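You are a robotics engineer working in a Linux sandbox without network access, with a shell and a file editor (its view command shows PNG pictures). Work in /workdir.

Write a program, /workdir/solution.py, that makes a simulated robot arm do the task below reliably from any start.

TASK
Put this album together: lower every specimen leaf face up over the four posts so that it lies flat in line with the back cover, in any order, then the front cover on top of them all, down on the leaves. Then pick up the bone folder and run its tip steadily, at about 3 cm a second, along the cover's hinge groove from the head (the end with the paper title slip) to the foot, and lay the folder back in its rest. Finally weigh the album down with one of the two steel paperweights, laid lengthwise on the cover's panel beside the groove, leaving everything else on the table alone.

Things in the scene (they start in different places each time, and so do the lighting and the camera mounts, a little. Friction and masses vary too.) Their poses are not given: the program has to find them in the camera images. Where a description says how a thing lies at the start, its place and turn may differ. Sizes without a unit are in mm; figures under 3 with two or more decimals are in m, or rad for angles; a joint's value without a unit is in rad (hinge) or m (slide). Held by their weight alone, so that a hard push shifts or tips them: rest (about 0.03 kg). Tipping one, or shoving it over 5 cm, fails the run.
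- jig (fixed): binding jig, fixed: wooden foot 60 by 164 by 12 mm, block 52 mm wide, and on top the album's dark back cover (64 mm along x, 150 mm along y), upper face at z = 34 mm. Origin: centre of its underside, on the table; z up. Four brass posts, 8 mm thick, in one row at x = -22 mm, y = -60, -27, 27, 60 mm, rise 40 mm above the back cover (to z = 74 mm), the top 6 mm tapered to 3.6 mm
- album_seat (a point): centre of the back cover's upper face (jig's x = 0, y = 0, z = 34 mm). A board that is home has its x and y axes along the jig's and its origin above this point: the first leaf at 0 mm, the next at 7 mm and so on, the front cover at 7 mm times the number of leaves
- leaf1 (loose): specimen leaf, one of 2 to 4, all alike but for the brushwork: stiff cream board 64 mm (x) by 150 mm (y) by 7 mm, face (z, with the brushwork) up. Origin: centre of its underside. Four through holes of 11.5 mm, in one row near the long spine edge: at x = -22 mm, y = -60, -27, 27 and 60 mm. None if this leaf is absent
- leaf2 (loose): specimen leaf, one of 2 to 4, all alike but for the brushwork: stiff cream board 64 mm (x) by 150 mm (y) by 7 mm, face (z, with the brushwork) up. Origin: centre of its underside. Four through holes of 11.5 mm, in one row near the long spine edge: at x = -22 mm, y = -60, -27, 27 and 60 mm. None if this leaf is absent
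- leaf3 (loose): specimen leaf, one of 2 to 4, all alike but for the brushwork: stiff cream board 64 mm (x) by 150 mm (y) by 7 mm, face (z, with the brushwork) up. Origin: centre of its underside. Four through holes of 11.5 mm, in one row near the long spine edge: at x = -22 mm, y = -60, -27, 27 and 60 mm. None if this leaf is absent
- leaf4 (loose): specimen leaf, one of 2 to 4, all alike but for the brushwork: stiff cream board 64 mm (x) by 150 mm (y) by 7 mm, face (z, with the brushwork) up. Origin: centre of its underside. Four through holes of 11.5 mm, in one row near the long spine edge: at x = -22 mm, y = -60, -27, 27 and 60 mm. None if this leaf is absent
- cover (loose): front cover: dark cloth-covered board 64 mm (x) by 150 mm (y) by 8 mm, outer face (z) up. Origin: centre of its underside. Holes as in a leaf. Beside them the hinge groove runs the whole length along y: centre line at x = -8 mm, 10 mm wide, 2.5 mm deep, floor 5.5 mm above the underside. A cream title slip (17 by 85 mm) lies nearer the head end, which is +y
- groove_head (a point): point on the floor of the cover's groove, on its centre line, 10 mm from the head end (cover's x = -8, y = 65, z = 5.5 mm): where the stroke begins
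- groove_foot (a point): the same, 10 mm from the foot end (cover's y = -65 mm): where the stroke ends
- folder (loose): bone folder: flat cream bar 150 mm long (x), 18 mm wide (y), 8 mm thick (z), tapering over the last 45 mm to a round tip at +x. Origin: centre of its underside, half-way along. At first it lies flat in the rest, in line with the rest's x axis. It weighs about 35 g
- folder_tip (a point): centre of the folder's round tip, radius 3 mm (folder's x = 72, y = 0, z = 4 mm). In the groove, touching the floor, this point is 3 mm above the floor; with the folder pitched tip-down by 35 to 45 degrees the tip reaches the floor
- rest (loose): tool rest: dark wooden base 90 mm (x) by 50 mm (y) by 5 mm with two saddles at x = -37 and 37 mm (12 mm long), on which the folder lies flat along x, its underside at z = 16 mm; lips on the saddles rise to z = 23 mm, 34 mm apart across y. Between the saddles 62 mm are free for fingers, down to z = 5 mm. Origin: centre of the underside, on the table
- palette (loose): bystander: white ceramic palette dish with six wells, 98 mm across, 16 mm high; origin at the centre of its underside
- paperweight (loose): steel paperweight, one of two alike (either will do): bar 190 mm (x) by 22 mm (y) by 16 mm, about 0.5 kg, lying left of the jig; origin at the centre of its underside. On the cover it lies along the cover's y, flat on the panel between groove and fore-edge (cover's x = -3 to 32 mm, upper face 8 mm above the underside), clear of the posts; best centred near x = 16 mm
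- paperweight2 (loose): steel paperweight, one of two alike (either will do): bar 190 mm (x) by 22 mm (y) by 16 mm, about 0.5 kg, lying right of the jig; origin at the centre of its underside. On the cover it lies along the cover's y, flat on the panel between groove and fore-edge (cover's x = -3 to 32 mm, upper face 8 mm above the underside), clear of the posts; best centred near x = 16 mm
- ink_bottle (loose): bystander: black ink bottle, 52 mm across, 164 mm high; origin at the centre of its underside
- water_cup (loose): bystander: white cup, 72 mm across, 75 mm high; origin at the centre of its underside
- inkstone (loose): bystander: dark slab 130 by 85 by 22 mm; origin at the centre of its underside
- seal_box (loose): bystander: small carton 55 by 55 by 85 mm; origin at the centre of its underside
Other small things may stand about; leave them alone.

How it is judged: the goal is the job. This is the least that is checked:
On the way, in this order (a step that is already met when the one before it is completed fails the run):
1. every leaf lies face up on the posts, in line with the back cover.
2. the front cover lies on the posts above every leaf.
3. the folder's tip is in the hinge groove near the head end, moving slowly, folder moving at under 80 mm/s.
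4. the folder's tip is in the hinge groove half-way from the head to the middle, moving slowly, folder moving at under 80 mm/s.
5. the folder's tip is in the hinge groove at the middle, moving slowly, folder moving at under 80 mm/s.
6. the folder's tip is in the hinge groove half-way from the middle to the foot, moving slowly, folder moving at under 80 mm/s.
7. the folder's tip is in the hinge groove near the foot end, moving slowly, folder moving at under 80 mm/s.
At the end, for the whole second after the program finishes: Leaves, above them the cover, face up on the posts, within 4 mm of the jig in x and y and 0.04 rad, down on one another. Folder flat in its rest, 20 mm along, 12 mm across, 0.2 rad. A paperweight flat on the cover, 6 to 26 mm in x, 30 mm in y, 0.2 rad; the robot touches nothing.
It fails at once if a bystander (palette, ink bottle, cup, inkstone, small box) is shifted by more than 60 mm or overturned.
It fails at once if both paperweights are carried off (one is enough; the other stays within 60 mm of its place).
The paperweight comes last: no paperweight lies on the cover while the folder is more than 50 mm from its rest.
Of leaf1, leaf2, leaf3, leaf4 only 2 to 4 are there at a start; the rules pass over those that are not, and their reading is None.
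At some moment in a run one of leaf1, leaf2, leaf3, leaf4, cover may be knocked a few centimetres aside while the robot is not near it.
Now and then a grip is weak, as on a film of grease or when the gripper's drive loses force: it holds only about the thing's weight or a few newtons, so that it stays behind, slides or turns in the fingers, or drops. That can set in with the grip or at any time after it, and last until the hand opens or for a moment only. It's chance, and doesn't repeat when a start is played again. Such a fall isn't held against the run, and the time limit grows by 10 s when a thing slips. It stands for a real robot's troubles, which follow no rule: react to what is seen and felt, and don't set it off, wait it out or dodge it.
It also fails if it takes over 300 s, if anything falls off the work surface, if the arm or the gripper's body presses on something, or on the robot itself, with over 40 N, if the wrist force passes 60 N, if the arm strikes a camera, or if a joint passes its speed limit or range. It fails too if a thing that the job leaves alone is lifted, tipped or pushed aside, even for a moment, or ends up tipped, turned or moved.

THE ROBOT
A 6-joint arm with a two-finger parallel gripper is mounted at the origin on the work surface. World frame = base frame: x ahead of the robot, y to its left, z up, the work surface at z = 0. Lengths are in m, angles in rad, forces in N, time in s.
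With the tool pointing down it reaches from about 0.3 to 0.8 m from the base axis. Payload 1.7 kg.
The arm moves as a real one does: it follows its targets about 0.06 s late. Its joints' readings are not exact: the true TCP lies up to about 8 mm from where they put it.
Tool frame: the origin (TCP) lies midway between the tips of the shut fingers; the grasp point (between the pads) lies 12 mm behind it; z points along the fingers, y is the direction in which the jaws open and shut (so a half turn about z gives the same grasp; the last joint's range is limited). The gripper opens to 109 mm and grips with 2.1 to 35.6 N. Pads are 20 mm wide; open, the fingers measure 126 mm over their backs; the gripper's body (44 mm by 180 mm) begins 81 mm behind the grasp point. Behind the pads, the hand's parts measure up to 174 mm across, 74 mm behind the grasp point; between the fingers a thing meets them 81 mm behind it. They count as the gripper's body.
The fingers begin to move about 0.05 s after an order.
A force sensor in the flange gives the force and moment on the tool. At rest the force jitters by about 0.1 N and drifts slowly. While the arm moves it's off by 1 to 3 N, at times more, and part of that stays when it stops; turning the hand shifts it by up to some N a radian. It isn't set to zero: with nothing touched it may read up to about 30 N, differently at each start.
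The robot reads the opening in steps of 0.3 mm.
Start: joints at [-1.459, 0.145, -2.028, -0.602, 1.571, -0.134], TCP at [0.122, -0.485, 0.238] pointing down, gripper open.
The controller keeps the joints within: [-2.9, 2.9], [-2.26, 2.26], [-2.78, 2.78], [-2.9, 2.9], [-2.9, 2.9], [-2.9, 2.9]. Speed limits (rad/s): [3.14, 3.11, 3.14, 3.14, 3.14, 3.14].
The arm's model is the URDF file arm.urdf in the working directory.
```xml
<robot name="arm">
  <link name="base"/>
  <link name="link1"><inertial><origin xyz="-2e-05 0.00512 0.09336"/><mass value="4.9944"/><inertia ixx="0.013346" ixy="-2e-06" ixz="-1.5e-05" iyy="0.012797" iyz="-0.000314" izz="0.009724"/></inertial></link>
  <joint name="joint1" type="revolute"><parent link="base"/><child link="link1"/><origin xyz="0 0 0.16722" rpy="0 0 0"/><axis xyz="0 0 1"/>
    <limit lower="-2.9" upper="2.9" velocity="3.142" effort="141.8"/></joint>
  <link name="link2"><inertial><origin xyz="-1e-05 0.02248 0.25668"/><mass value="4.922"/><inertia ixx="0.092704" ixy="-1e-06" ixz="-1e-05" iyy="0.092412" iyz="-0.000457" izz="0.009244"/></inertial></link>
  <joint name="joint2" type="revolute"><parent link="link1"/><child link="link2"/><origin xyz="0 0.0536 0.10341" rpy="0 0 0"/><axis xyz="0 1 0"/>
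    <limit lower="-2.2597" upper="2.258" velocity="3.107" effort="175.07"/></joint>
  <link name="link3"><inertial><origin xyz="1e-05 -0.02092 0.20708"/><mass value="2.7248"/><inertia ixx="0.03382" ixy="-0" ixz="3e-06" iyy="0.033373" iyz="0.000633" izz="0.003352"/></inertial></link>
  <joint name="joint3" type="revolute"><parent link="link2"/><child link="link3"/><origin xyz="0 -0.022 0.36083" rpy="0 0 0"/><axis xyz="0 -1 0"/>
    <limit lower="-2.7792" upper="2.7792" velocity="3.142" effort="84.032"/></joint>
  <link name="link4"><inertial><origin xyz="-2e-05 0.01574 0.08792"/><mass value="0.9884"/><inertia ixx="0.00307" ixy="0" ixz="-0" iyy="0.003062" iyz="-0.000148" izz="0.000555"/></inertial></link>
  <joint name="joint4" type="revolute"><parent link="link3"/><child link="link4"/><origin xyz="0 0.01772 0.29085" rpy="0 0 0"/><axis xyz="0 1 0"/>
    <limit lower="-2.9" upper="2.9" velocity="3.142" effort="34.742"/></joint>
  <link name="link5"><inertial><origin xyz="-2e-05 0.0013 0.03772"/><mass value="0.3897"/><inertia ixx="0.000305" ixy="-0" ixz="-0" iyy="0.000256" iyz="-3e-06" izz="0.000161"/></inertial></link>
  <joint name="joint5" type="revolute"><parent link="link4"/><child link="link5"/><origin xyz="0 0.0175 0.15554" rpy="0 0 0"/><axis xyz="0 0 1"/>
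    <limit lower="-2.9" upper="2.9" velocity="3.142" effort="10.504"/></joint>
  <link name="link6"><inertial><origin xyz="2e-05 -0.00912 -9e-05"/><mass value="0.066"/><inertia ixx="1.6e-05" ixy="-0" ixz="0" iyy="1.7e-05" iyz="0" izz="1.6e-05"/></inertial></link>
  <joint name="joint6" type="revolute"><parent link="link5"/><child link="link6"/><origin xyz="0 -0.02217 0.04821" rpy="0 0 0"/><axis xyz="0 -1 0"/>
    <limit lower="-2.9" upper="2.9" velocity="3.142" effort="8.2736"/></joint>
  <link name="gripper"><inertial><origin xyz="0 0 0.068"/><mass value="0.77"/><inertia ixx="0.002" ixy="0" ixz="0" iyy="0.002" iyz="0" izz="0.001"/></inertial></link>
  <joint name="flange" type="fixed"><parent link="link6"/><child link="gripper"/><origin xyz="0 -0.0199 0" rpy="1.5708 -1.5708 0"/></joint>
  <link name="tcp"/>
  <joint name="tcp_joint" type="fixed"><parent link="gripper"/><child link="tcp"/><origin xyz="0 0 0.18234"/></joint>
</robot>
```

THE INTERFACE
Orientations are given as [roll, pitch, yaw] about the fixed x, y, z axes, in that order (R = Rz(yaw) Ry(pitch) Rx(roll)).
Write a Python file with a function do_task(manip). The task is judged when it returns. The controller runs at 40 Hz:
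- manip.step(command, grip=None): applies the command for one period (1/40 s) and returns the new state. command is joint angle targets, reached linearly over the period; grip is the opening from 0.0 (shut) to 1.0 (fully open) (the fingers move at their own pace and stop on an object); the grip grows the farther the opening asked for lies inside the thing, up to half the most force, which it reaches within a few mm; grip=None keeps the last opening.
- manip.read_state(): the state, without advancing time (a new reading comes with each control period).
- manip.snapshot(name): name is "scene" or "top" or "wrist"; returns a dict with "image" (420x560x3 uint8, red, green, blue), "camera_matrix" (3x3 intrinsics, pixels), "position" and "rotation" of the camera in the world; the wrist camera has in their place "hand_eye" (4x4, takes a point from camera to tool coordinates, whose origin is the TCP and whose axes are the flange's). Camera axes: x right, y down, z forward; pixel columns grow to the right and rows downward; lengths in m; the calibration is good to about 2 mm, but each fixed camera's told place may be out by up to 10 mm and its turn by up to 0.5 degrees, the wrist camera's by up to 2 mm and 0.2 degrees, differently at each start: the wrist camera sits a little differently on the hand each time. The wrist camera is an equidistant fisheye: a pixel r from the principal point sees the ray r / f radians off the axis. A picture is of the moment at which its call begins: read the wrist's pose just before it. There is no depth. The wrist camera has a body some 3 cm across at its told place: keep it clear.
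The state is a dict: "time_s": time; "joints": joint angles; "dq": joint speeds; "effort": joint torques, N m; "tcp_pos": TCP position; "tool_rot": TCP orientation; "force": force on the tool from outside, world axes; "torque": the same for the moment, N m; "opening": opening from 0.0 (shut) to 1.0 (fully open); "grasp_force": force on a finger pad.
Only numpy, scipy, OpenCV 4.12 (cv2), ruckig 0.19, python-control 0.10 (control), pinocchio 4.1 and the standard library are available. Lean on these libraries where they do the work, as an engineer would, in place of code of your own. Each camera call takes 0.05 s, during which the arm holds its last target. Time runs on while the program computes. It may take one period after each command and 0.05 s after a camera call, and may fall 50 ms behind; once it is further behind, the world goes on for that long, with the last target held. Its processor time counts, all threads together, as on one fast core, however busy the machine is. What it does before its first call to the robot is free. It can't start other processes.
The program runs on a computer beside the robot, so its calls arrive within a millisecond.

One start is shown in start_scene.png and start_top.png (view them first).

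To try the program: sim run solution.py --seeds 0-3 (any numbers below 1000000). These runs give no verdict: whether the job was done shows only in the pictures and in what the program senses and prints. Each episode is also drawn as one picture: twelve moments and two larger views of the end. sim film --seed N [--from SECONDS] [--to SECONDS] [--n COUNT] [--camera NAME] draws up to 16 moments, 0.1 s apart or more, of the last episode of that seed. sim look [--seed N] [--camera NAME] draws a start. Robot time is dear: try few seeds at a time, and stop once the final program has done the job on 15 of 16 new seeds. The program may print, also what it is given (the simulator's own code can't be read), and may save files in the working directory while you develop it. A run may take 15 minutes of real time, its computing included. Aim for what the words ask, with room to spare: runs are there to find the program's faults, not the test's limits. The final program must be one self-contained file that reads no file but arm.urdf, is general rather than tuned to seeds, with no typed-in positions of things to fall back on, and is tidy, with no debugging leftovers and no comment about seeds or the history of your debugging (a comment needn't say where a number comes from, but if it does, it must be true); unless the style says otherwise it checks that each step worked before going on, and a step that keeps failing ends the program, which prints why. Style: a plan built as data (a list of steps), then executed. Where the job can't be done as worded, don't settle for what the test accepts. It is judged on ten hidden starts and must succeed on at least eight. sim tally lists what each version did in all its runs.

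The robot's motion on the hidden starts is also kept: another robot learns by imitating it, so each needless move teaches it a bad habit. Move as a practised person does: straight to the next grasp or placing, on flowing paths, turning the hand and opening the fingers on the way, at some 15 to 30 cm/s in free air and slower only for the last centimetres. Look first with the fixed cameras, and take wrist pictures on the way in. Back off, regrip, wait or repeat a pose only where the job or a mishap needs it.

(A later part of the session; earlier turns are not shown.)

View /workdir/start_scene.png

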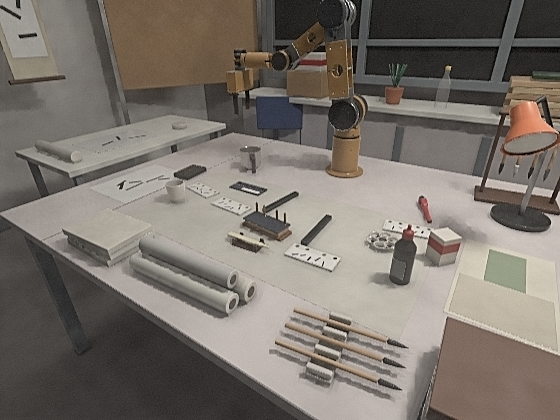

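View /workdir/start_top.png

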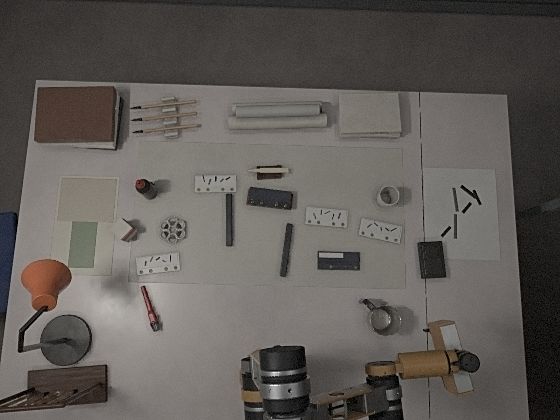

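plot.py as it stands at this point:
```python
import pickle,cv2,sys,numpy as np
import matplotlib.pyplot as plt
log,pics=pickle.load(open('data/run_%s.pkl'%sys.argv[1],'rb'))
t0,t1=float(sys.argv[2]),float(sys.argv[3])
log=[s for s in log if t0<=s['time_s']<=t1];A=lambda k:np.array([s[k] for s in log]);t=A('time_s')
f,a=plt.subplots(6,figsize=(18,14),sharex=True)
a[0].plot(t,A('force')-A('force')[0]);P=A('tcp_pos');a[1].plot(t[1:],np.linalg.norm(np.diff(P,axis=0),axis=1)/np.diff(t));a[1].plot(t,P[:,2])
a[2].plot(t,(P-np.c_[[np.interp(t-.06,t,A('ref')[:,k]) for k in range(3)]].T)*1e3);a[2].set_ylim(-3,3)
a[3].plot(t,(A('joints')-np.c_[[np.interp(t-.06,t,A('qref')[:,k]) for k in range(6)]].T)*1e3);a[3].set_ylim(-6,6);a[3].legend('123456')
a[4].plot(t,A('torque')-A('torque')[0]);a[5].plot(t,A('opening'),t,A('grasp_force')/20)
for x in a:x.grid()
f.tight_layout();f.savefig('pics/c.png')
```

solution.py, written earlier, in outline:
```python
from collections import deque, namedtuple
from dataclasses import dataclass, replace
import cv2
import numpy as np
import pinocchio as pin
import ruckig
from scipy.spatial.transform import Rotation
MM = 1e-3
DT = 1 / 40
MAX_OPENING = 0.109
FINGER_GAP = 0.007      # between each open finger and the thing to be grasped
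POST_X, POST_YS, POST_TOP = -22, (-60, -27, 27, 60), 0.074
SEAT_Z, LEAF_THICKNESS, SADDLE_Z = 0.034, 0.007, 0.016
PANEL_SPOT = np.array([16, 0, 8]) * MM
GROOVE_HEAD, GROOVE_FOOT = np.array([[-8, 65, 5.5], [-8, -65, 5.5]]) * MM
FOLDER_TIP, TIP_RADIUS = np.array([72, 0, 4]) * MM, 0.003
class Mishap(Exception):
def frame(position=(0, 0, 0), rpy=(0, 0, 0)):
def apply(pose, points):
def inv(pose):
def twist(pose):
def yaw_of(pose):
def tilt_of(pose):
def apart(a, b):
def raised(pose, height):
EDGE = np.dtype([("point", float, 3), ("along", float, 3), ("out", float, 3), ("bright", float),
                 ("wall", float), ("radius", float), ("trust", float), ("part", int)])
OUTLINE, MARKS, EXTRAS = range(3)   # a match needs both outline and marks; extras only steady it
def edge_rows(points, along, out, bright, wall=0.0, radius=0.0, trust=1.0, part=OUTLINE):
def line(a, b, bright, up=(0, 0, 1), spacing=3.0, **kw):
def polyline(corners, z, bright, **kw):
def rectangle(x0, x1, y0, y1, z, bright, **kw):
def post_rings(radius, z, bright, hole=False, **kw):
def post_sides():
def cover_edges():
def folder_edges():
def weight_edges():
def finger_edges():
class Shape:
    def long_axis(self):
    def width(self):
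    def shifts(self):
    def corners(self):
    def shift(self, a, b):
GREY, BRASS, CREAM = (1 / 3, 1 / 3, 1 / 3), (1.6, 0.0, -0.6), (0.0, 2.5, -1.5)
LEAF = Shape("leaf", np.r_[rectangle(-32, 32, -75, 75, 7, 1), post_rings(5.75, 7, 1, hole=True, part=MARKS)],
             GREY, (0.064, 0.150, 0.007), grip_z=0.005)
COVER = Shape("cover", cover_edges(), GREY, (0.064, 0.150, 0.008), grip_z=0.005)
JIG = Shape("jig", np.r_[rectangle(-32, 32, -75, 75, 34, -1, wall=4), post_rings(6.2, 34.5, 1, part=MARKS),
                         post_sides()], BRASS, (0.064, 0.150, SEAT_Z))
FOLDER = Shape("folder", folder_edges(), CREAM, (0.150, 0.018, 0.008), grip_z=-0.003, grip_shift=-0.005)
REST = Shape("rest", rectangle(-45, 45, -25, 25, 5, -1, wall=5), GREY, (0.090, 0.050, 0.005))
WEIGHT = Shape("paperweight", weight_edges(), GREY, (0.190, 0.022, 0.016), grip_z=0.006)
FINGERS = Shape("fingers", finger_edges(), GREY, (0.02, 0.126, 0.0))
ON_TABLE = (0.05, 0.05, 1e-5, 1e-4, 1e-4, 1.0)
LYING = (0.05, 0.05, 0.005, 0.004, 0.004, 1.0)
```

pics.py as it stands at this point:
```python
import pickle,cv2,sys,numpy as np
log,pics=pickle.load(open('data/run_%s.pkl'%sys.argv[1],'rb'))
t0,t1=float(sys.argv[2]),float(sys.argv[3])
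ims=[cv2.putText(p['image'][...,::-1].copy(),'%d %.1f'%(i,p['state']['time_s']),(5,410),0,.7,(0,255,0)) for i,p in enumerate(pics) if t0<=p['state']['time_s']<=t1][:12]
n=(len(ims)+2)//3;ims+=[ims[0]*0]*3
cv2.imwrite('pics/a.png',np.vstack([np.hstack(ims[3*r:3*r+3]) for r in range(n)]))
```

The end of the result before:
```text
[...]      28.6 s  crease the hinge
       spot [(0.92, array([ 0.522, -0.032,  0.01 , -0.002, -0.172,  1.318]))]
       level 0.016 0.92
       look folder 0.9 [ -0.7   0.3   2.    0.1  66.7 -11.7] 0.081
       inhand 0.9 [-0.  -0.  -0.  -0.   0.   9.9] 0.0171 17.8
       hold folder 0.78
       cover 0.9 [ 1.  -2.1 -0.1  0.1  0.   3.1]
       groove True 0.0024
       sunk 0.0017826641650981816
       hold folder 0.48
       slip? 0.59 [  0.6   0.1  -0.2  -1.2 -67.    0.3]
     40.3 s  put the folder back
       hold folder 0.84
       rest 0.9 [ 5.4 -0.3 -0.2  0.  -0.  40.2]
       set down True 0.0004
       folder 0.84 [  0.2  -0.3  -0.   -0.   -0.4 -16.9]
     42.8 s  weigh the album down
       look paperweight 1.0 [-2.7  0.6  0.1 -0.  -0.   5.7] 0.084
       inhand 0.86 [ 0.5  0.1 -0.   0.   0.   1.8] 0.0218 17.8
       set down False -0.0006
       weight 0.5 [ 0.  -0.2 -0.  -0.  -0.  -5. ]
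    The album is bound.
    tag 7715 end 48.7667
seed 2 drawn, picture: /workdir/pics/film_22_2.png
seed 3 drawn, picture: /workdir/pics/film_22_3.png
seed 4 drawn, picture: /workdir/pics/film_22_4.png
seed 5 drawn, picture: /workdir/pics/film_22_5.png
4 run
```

```bash
cd /workdir; cat > pics.py <<'E'
import pickle,cv2,sys,numpy as np
ims=[]
for k in range(1,len(sys.argv),3):
    log,pics=pickle.load(open('data/run_%s.pkl'%sys.argv[k],'rb'))
    t0,t1=float(sys.argv[k+1]),float(sys.argv[k+2])
    ims+=[cv2.putText(p['image'][:380,60:520,::-1].copy(),'%s #%d %.1f'%(sys.argv[k],i,p['state']['time_s']),(5,375),0,.6,(0,255,0)) for i,p in enumerate(pics) if t0<=p['state']['time_s']<=t1]
ims=ims[:16];n=(len(ims)+3)//4;ims+=[ims[0]*0]*4
cv2.imwrite('pics/a.png',np.vstack([np.hstack(ims[4*r:4*r+4]) for r in range(n)]))
E
python3 pics.py 2415 42.5 50 6176 36.5 47.6 7715 27.5 41; python3 plot.py 6176 26 46
```

View /workdir/pics/a.png

View /workdir/pics/c.png

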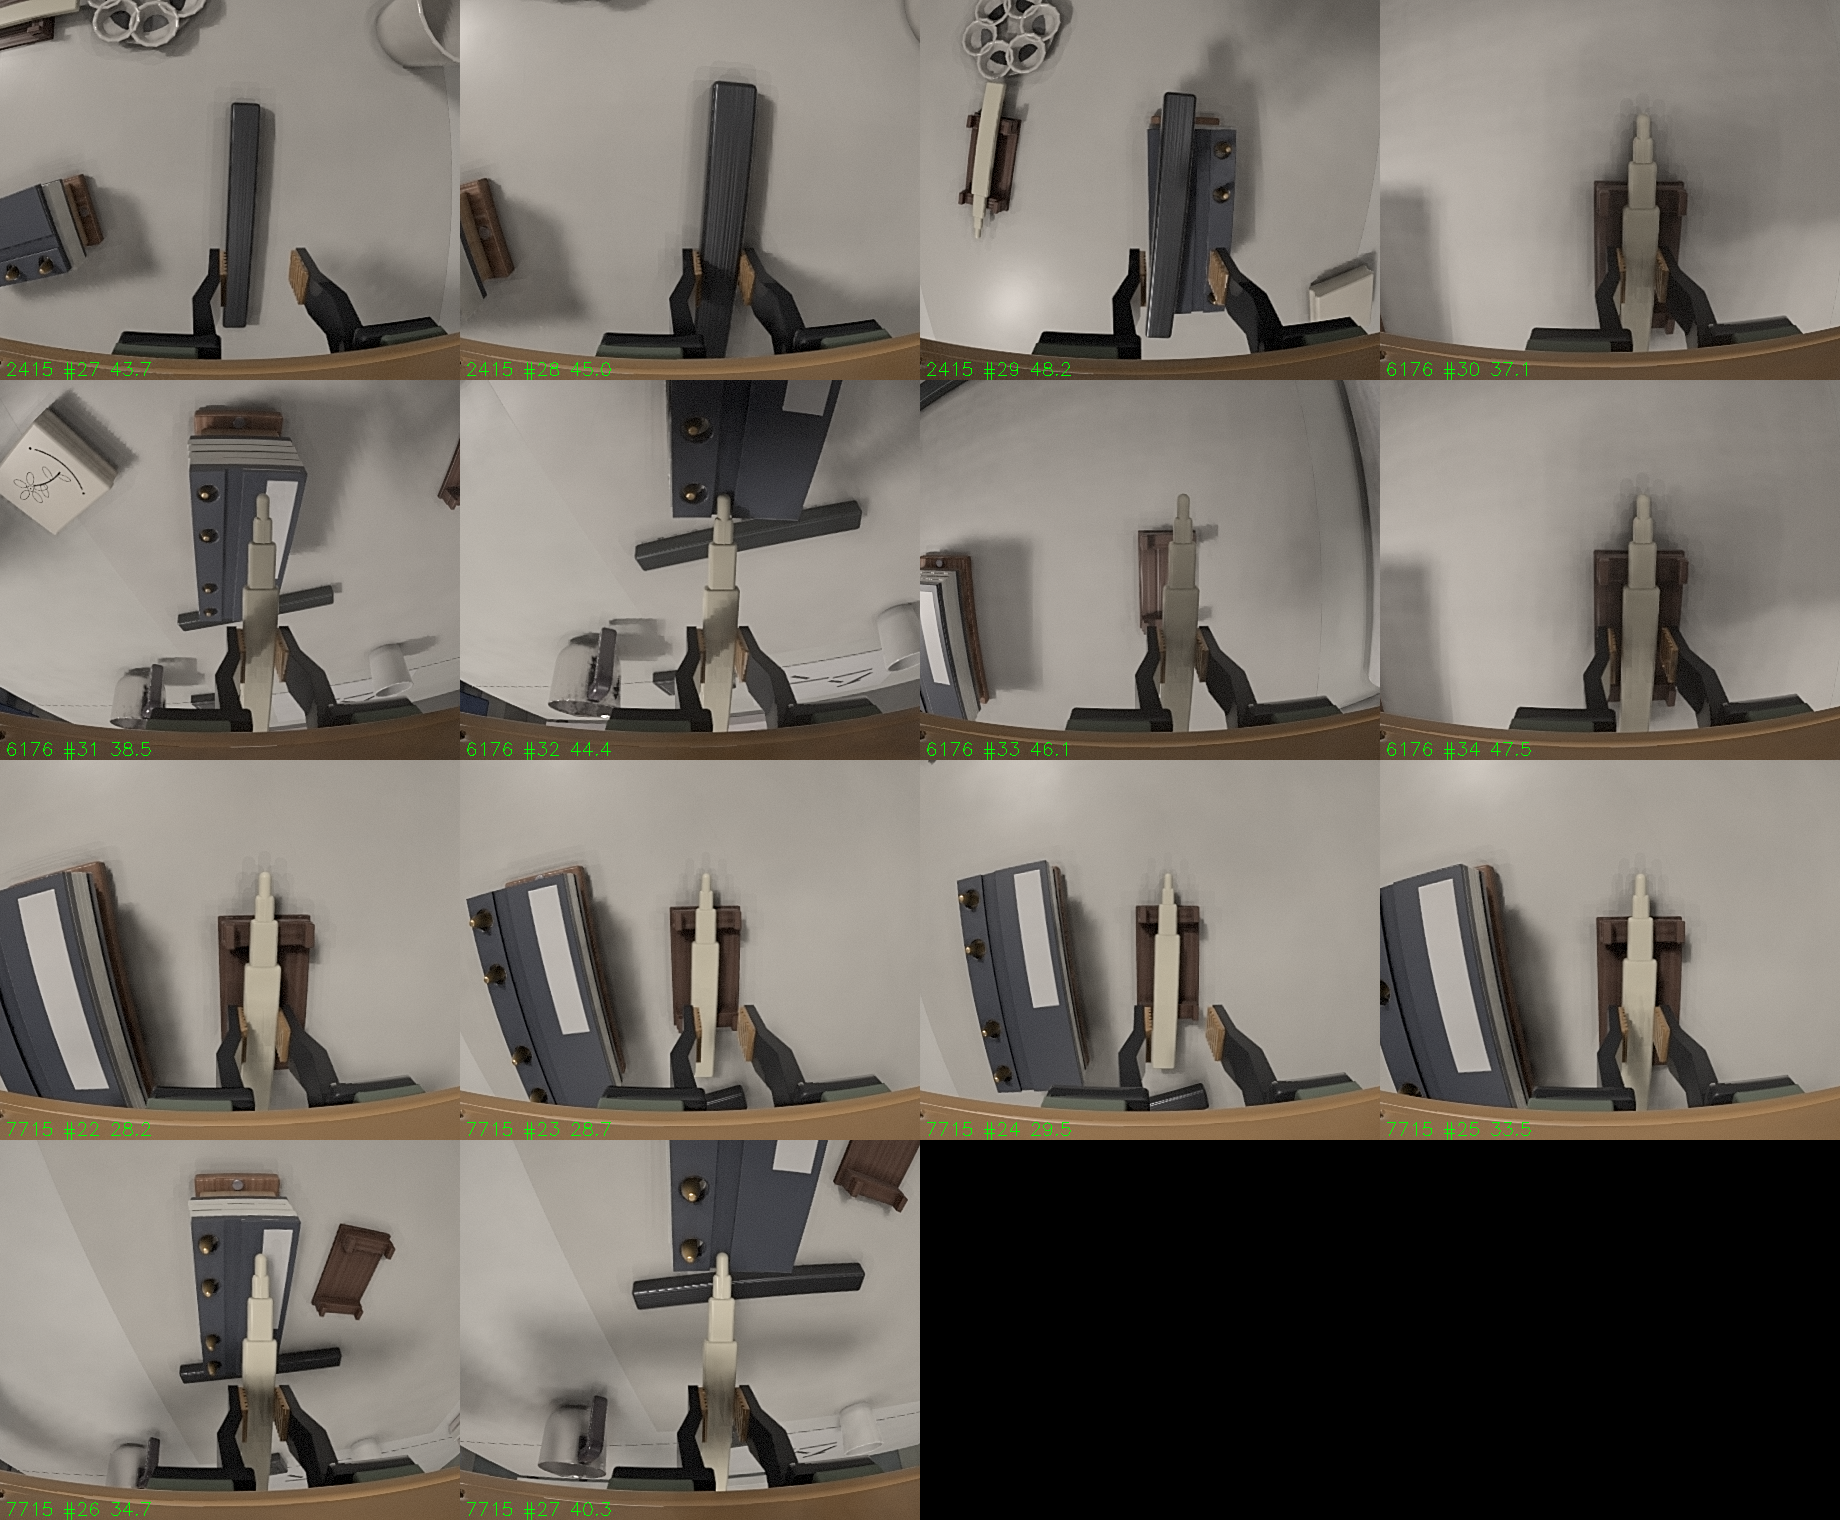

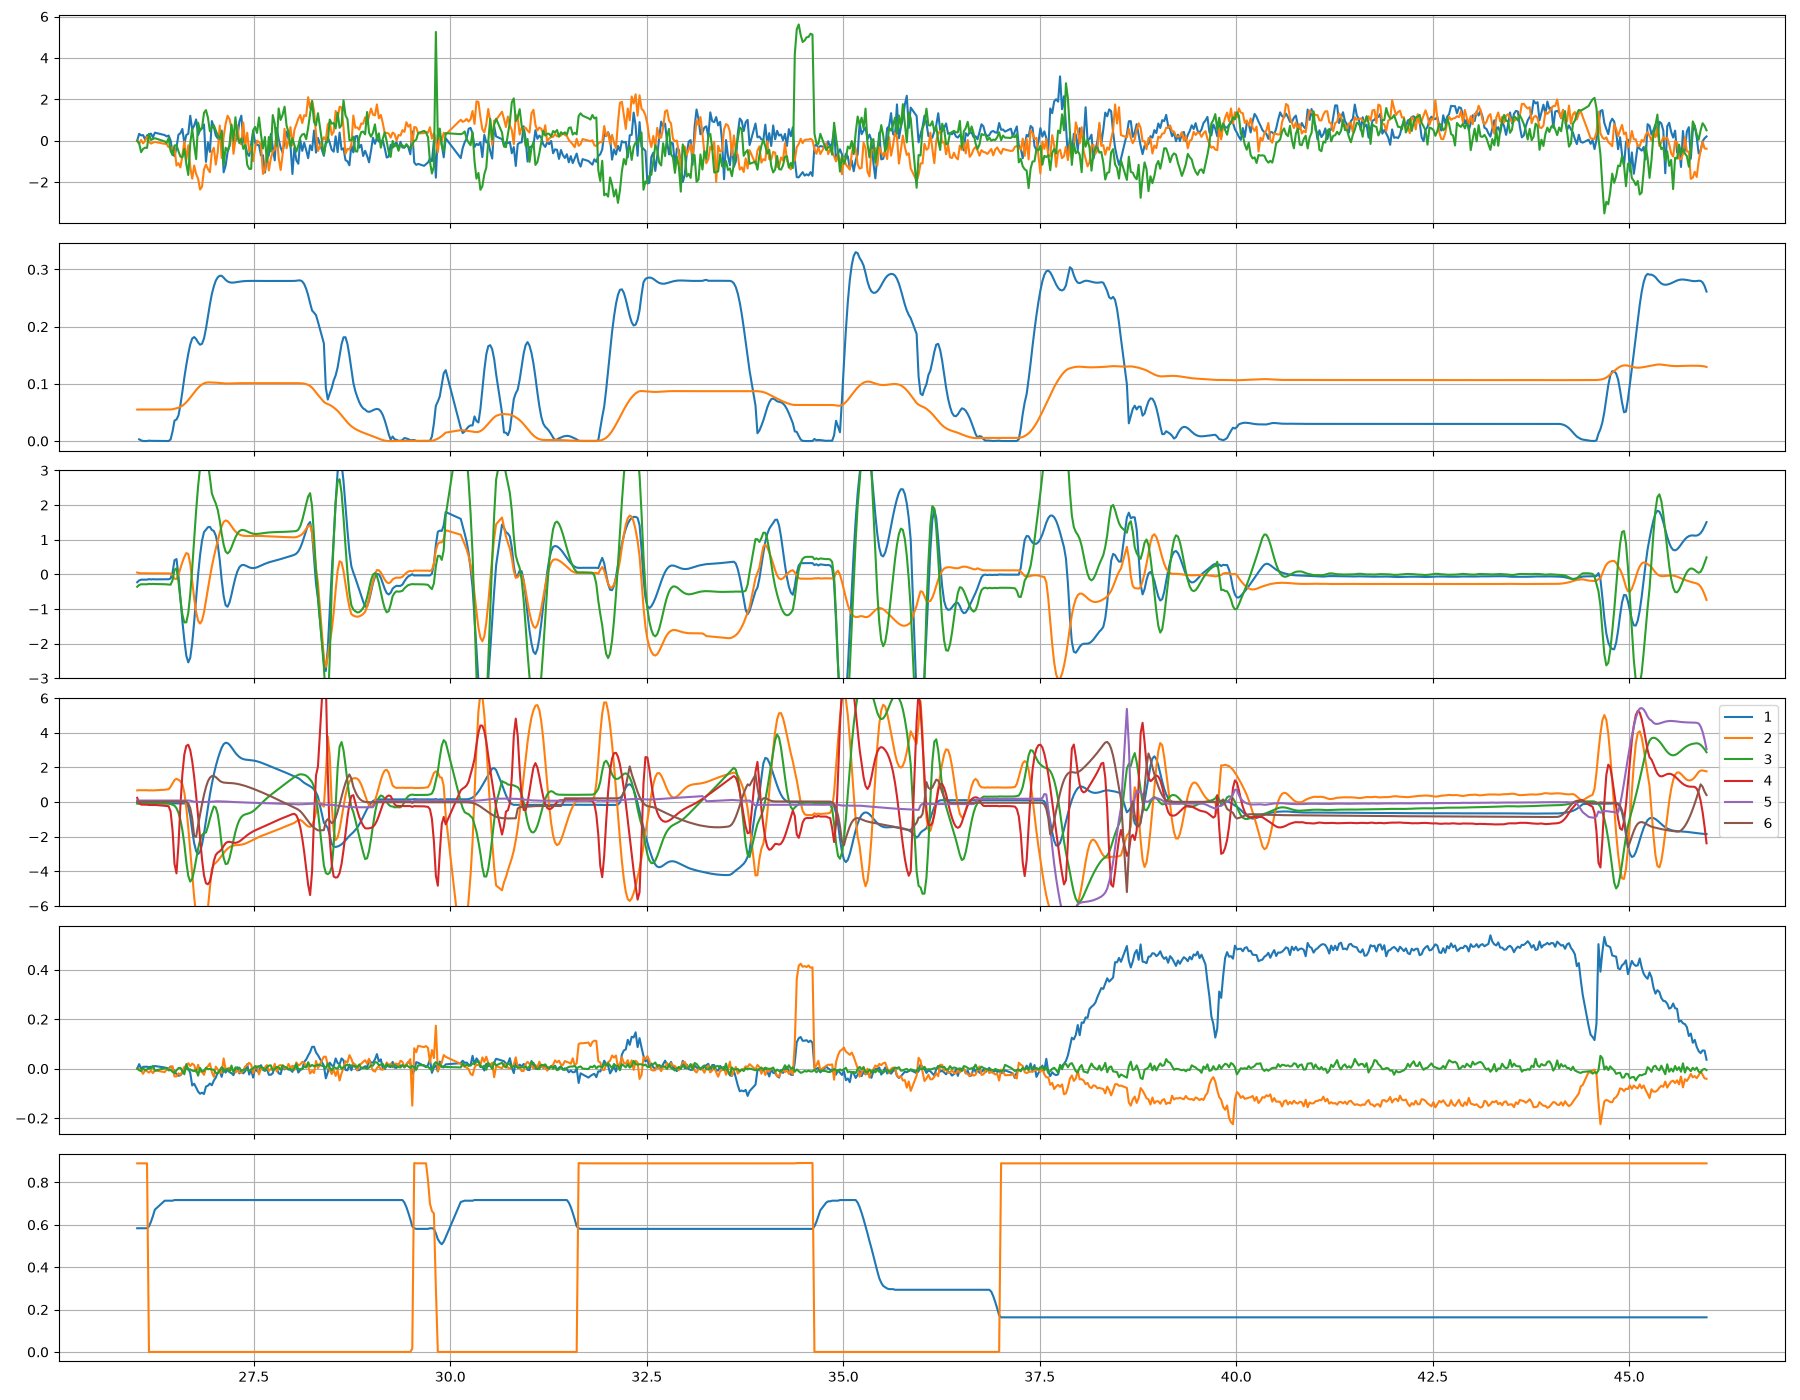

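```bash
cd /workdir; sim film --seed 4 --from 37.3 --to 38.4 --n 12 --camera wrist; cat > t5.py <<'E'
import solution as S,dbg,cv2,numpy as np,glob
from solution import *
np.set_printoptions(precision=2,suppress=True,linewidth=200)
# slip edge residuals on the seated cover, its height taken from the leaves below
for tag in ('1944','7413','6772','2415','6176','7715'):
    log,pics,view=dbg.load(S,tag);last=None;out=[]
    for i,p in enumerate(pics):
        s=p['state']
        if p['name']!='wrist' or i==0 or not .6<s['opening']<.7:continue
        v=view(i);T=v.tool@frame((0,0,.005),(np.pi,0,np.pi/2))
        r=fit_around(v,LEAF,T,(.01,.01,.005,.02,.02,.05));c=fit_around(v,COVER,T,(.01,.01,.005,.004,.004,.05))
        if c.support>.7 and last is not None:
            T=c.pose.copy();T[2,3]=last+.007;r=fit(v,COVER,T,ON_TABLE,(3,2,2));pt,g,o,seen=find_edges(v,COVER,r.pose,2)
            mm=o/np.linalg.norm(g[:,:2],axis=1)*1e3;e=COVER.edges
            print(tag,round((c.pose[2,3]-T[2,3])*1e3,1),[[round(float(np.nanmedian(mm[(e['part']==k)&(e['out']@d>.99)])),2) for d in ((1,0,0),(-1,0,0),(0,1,0),(0,-1,0))] for k in (MARKS,OUTLINE)])
        else:last=r.pose[2,3]
E
python3 t5.py 2>/dev/null
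```

```text
picture: /workdir/pics/part_0_4.png
1944 1.3 [[0.19, 0.17, 0.01, 0.76], [0.04, 0.03, -0.31, nan]]
7413 0.4 [[0.1, 0.18, 0.07, 0.11], [0.01, -0.04, -0.28, nan]]
6772 1.6 [[0.25, 0.11, -0.0, 0.85], [-0.04, 0.17, -0.6, nan]]
2415 1.0 [[0.23, 0.05, 0.05, 0.46], [-0.18, 1.12, -0.34, nan]]
6176 1.4 [[0.21, 0.13, 0.01, 0.76], [0.01, 0.03, -0.35, nan]]
7715 1.3 [[0.25, 0.08, 0.02, 0.7], [0.03, 0.15, -0.52, nan]]
```

View /workdir/pics/part_0_4.png

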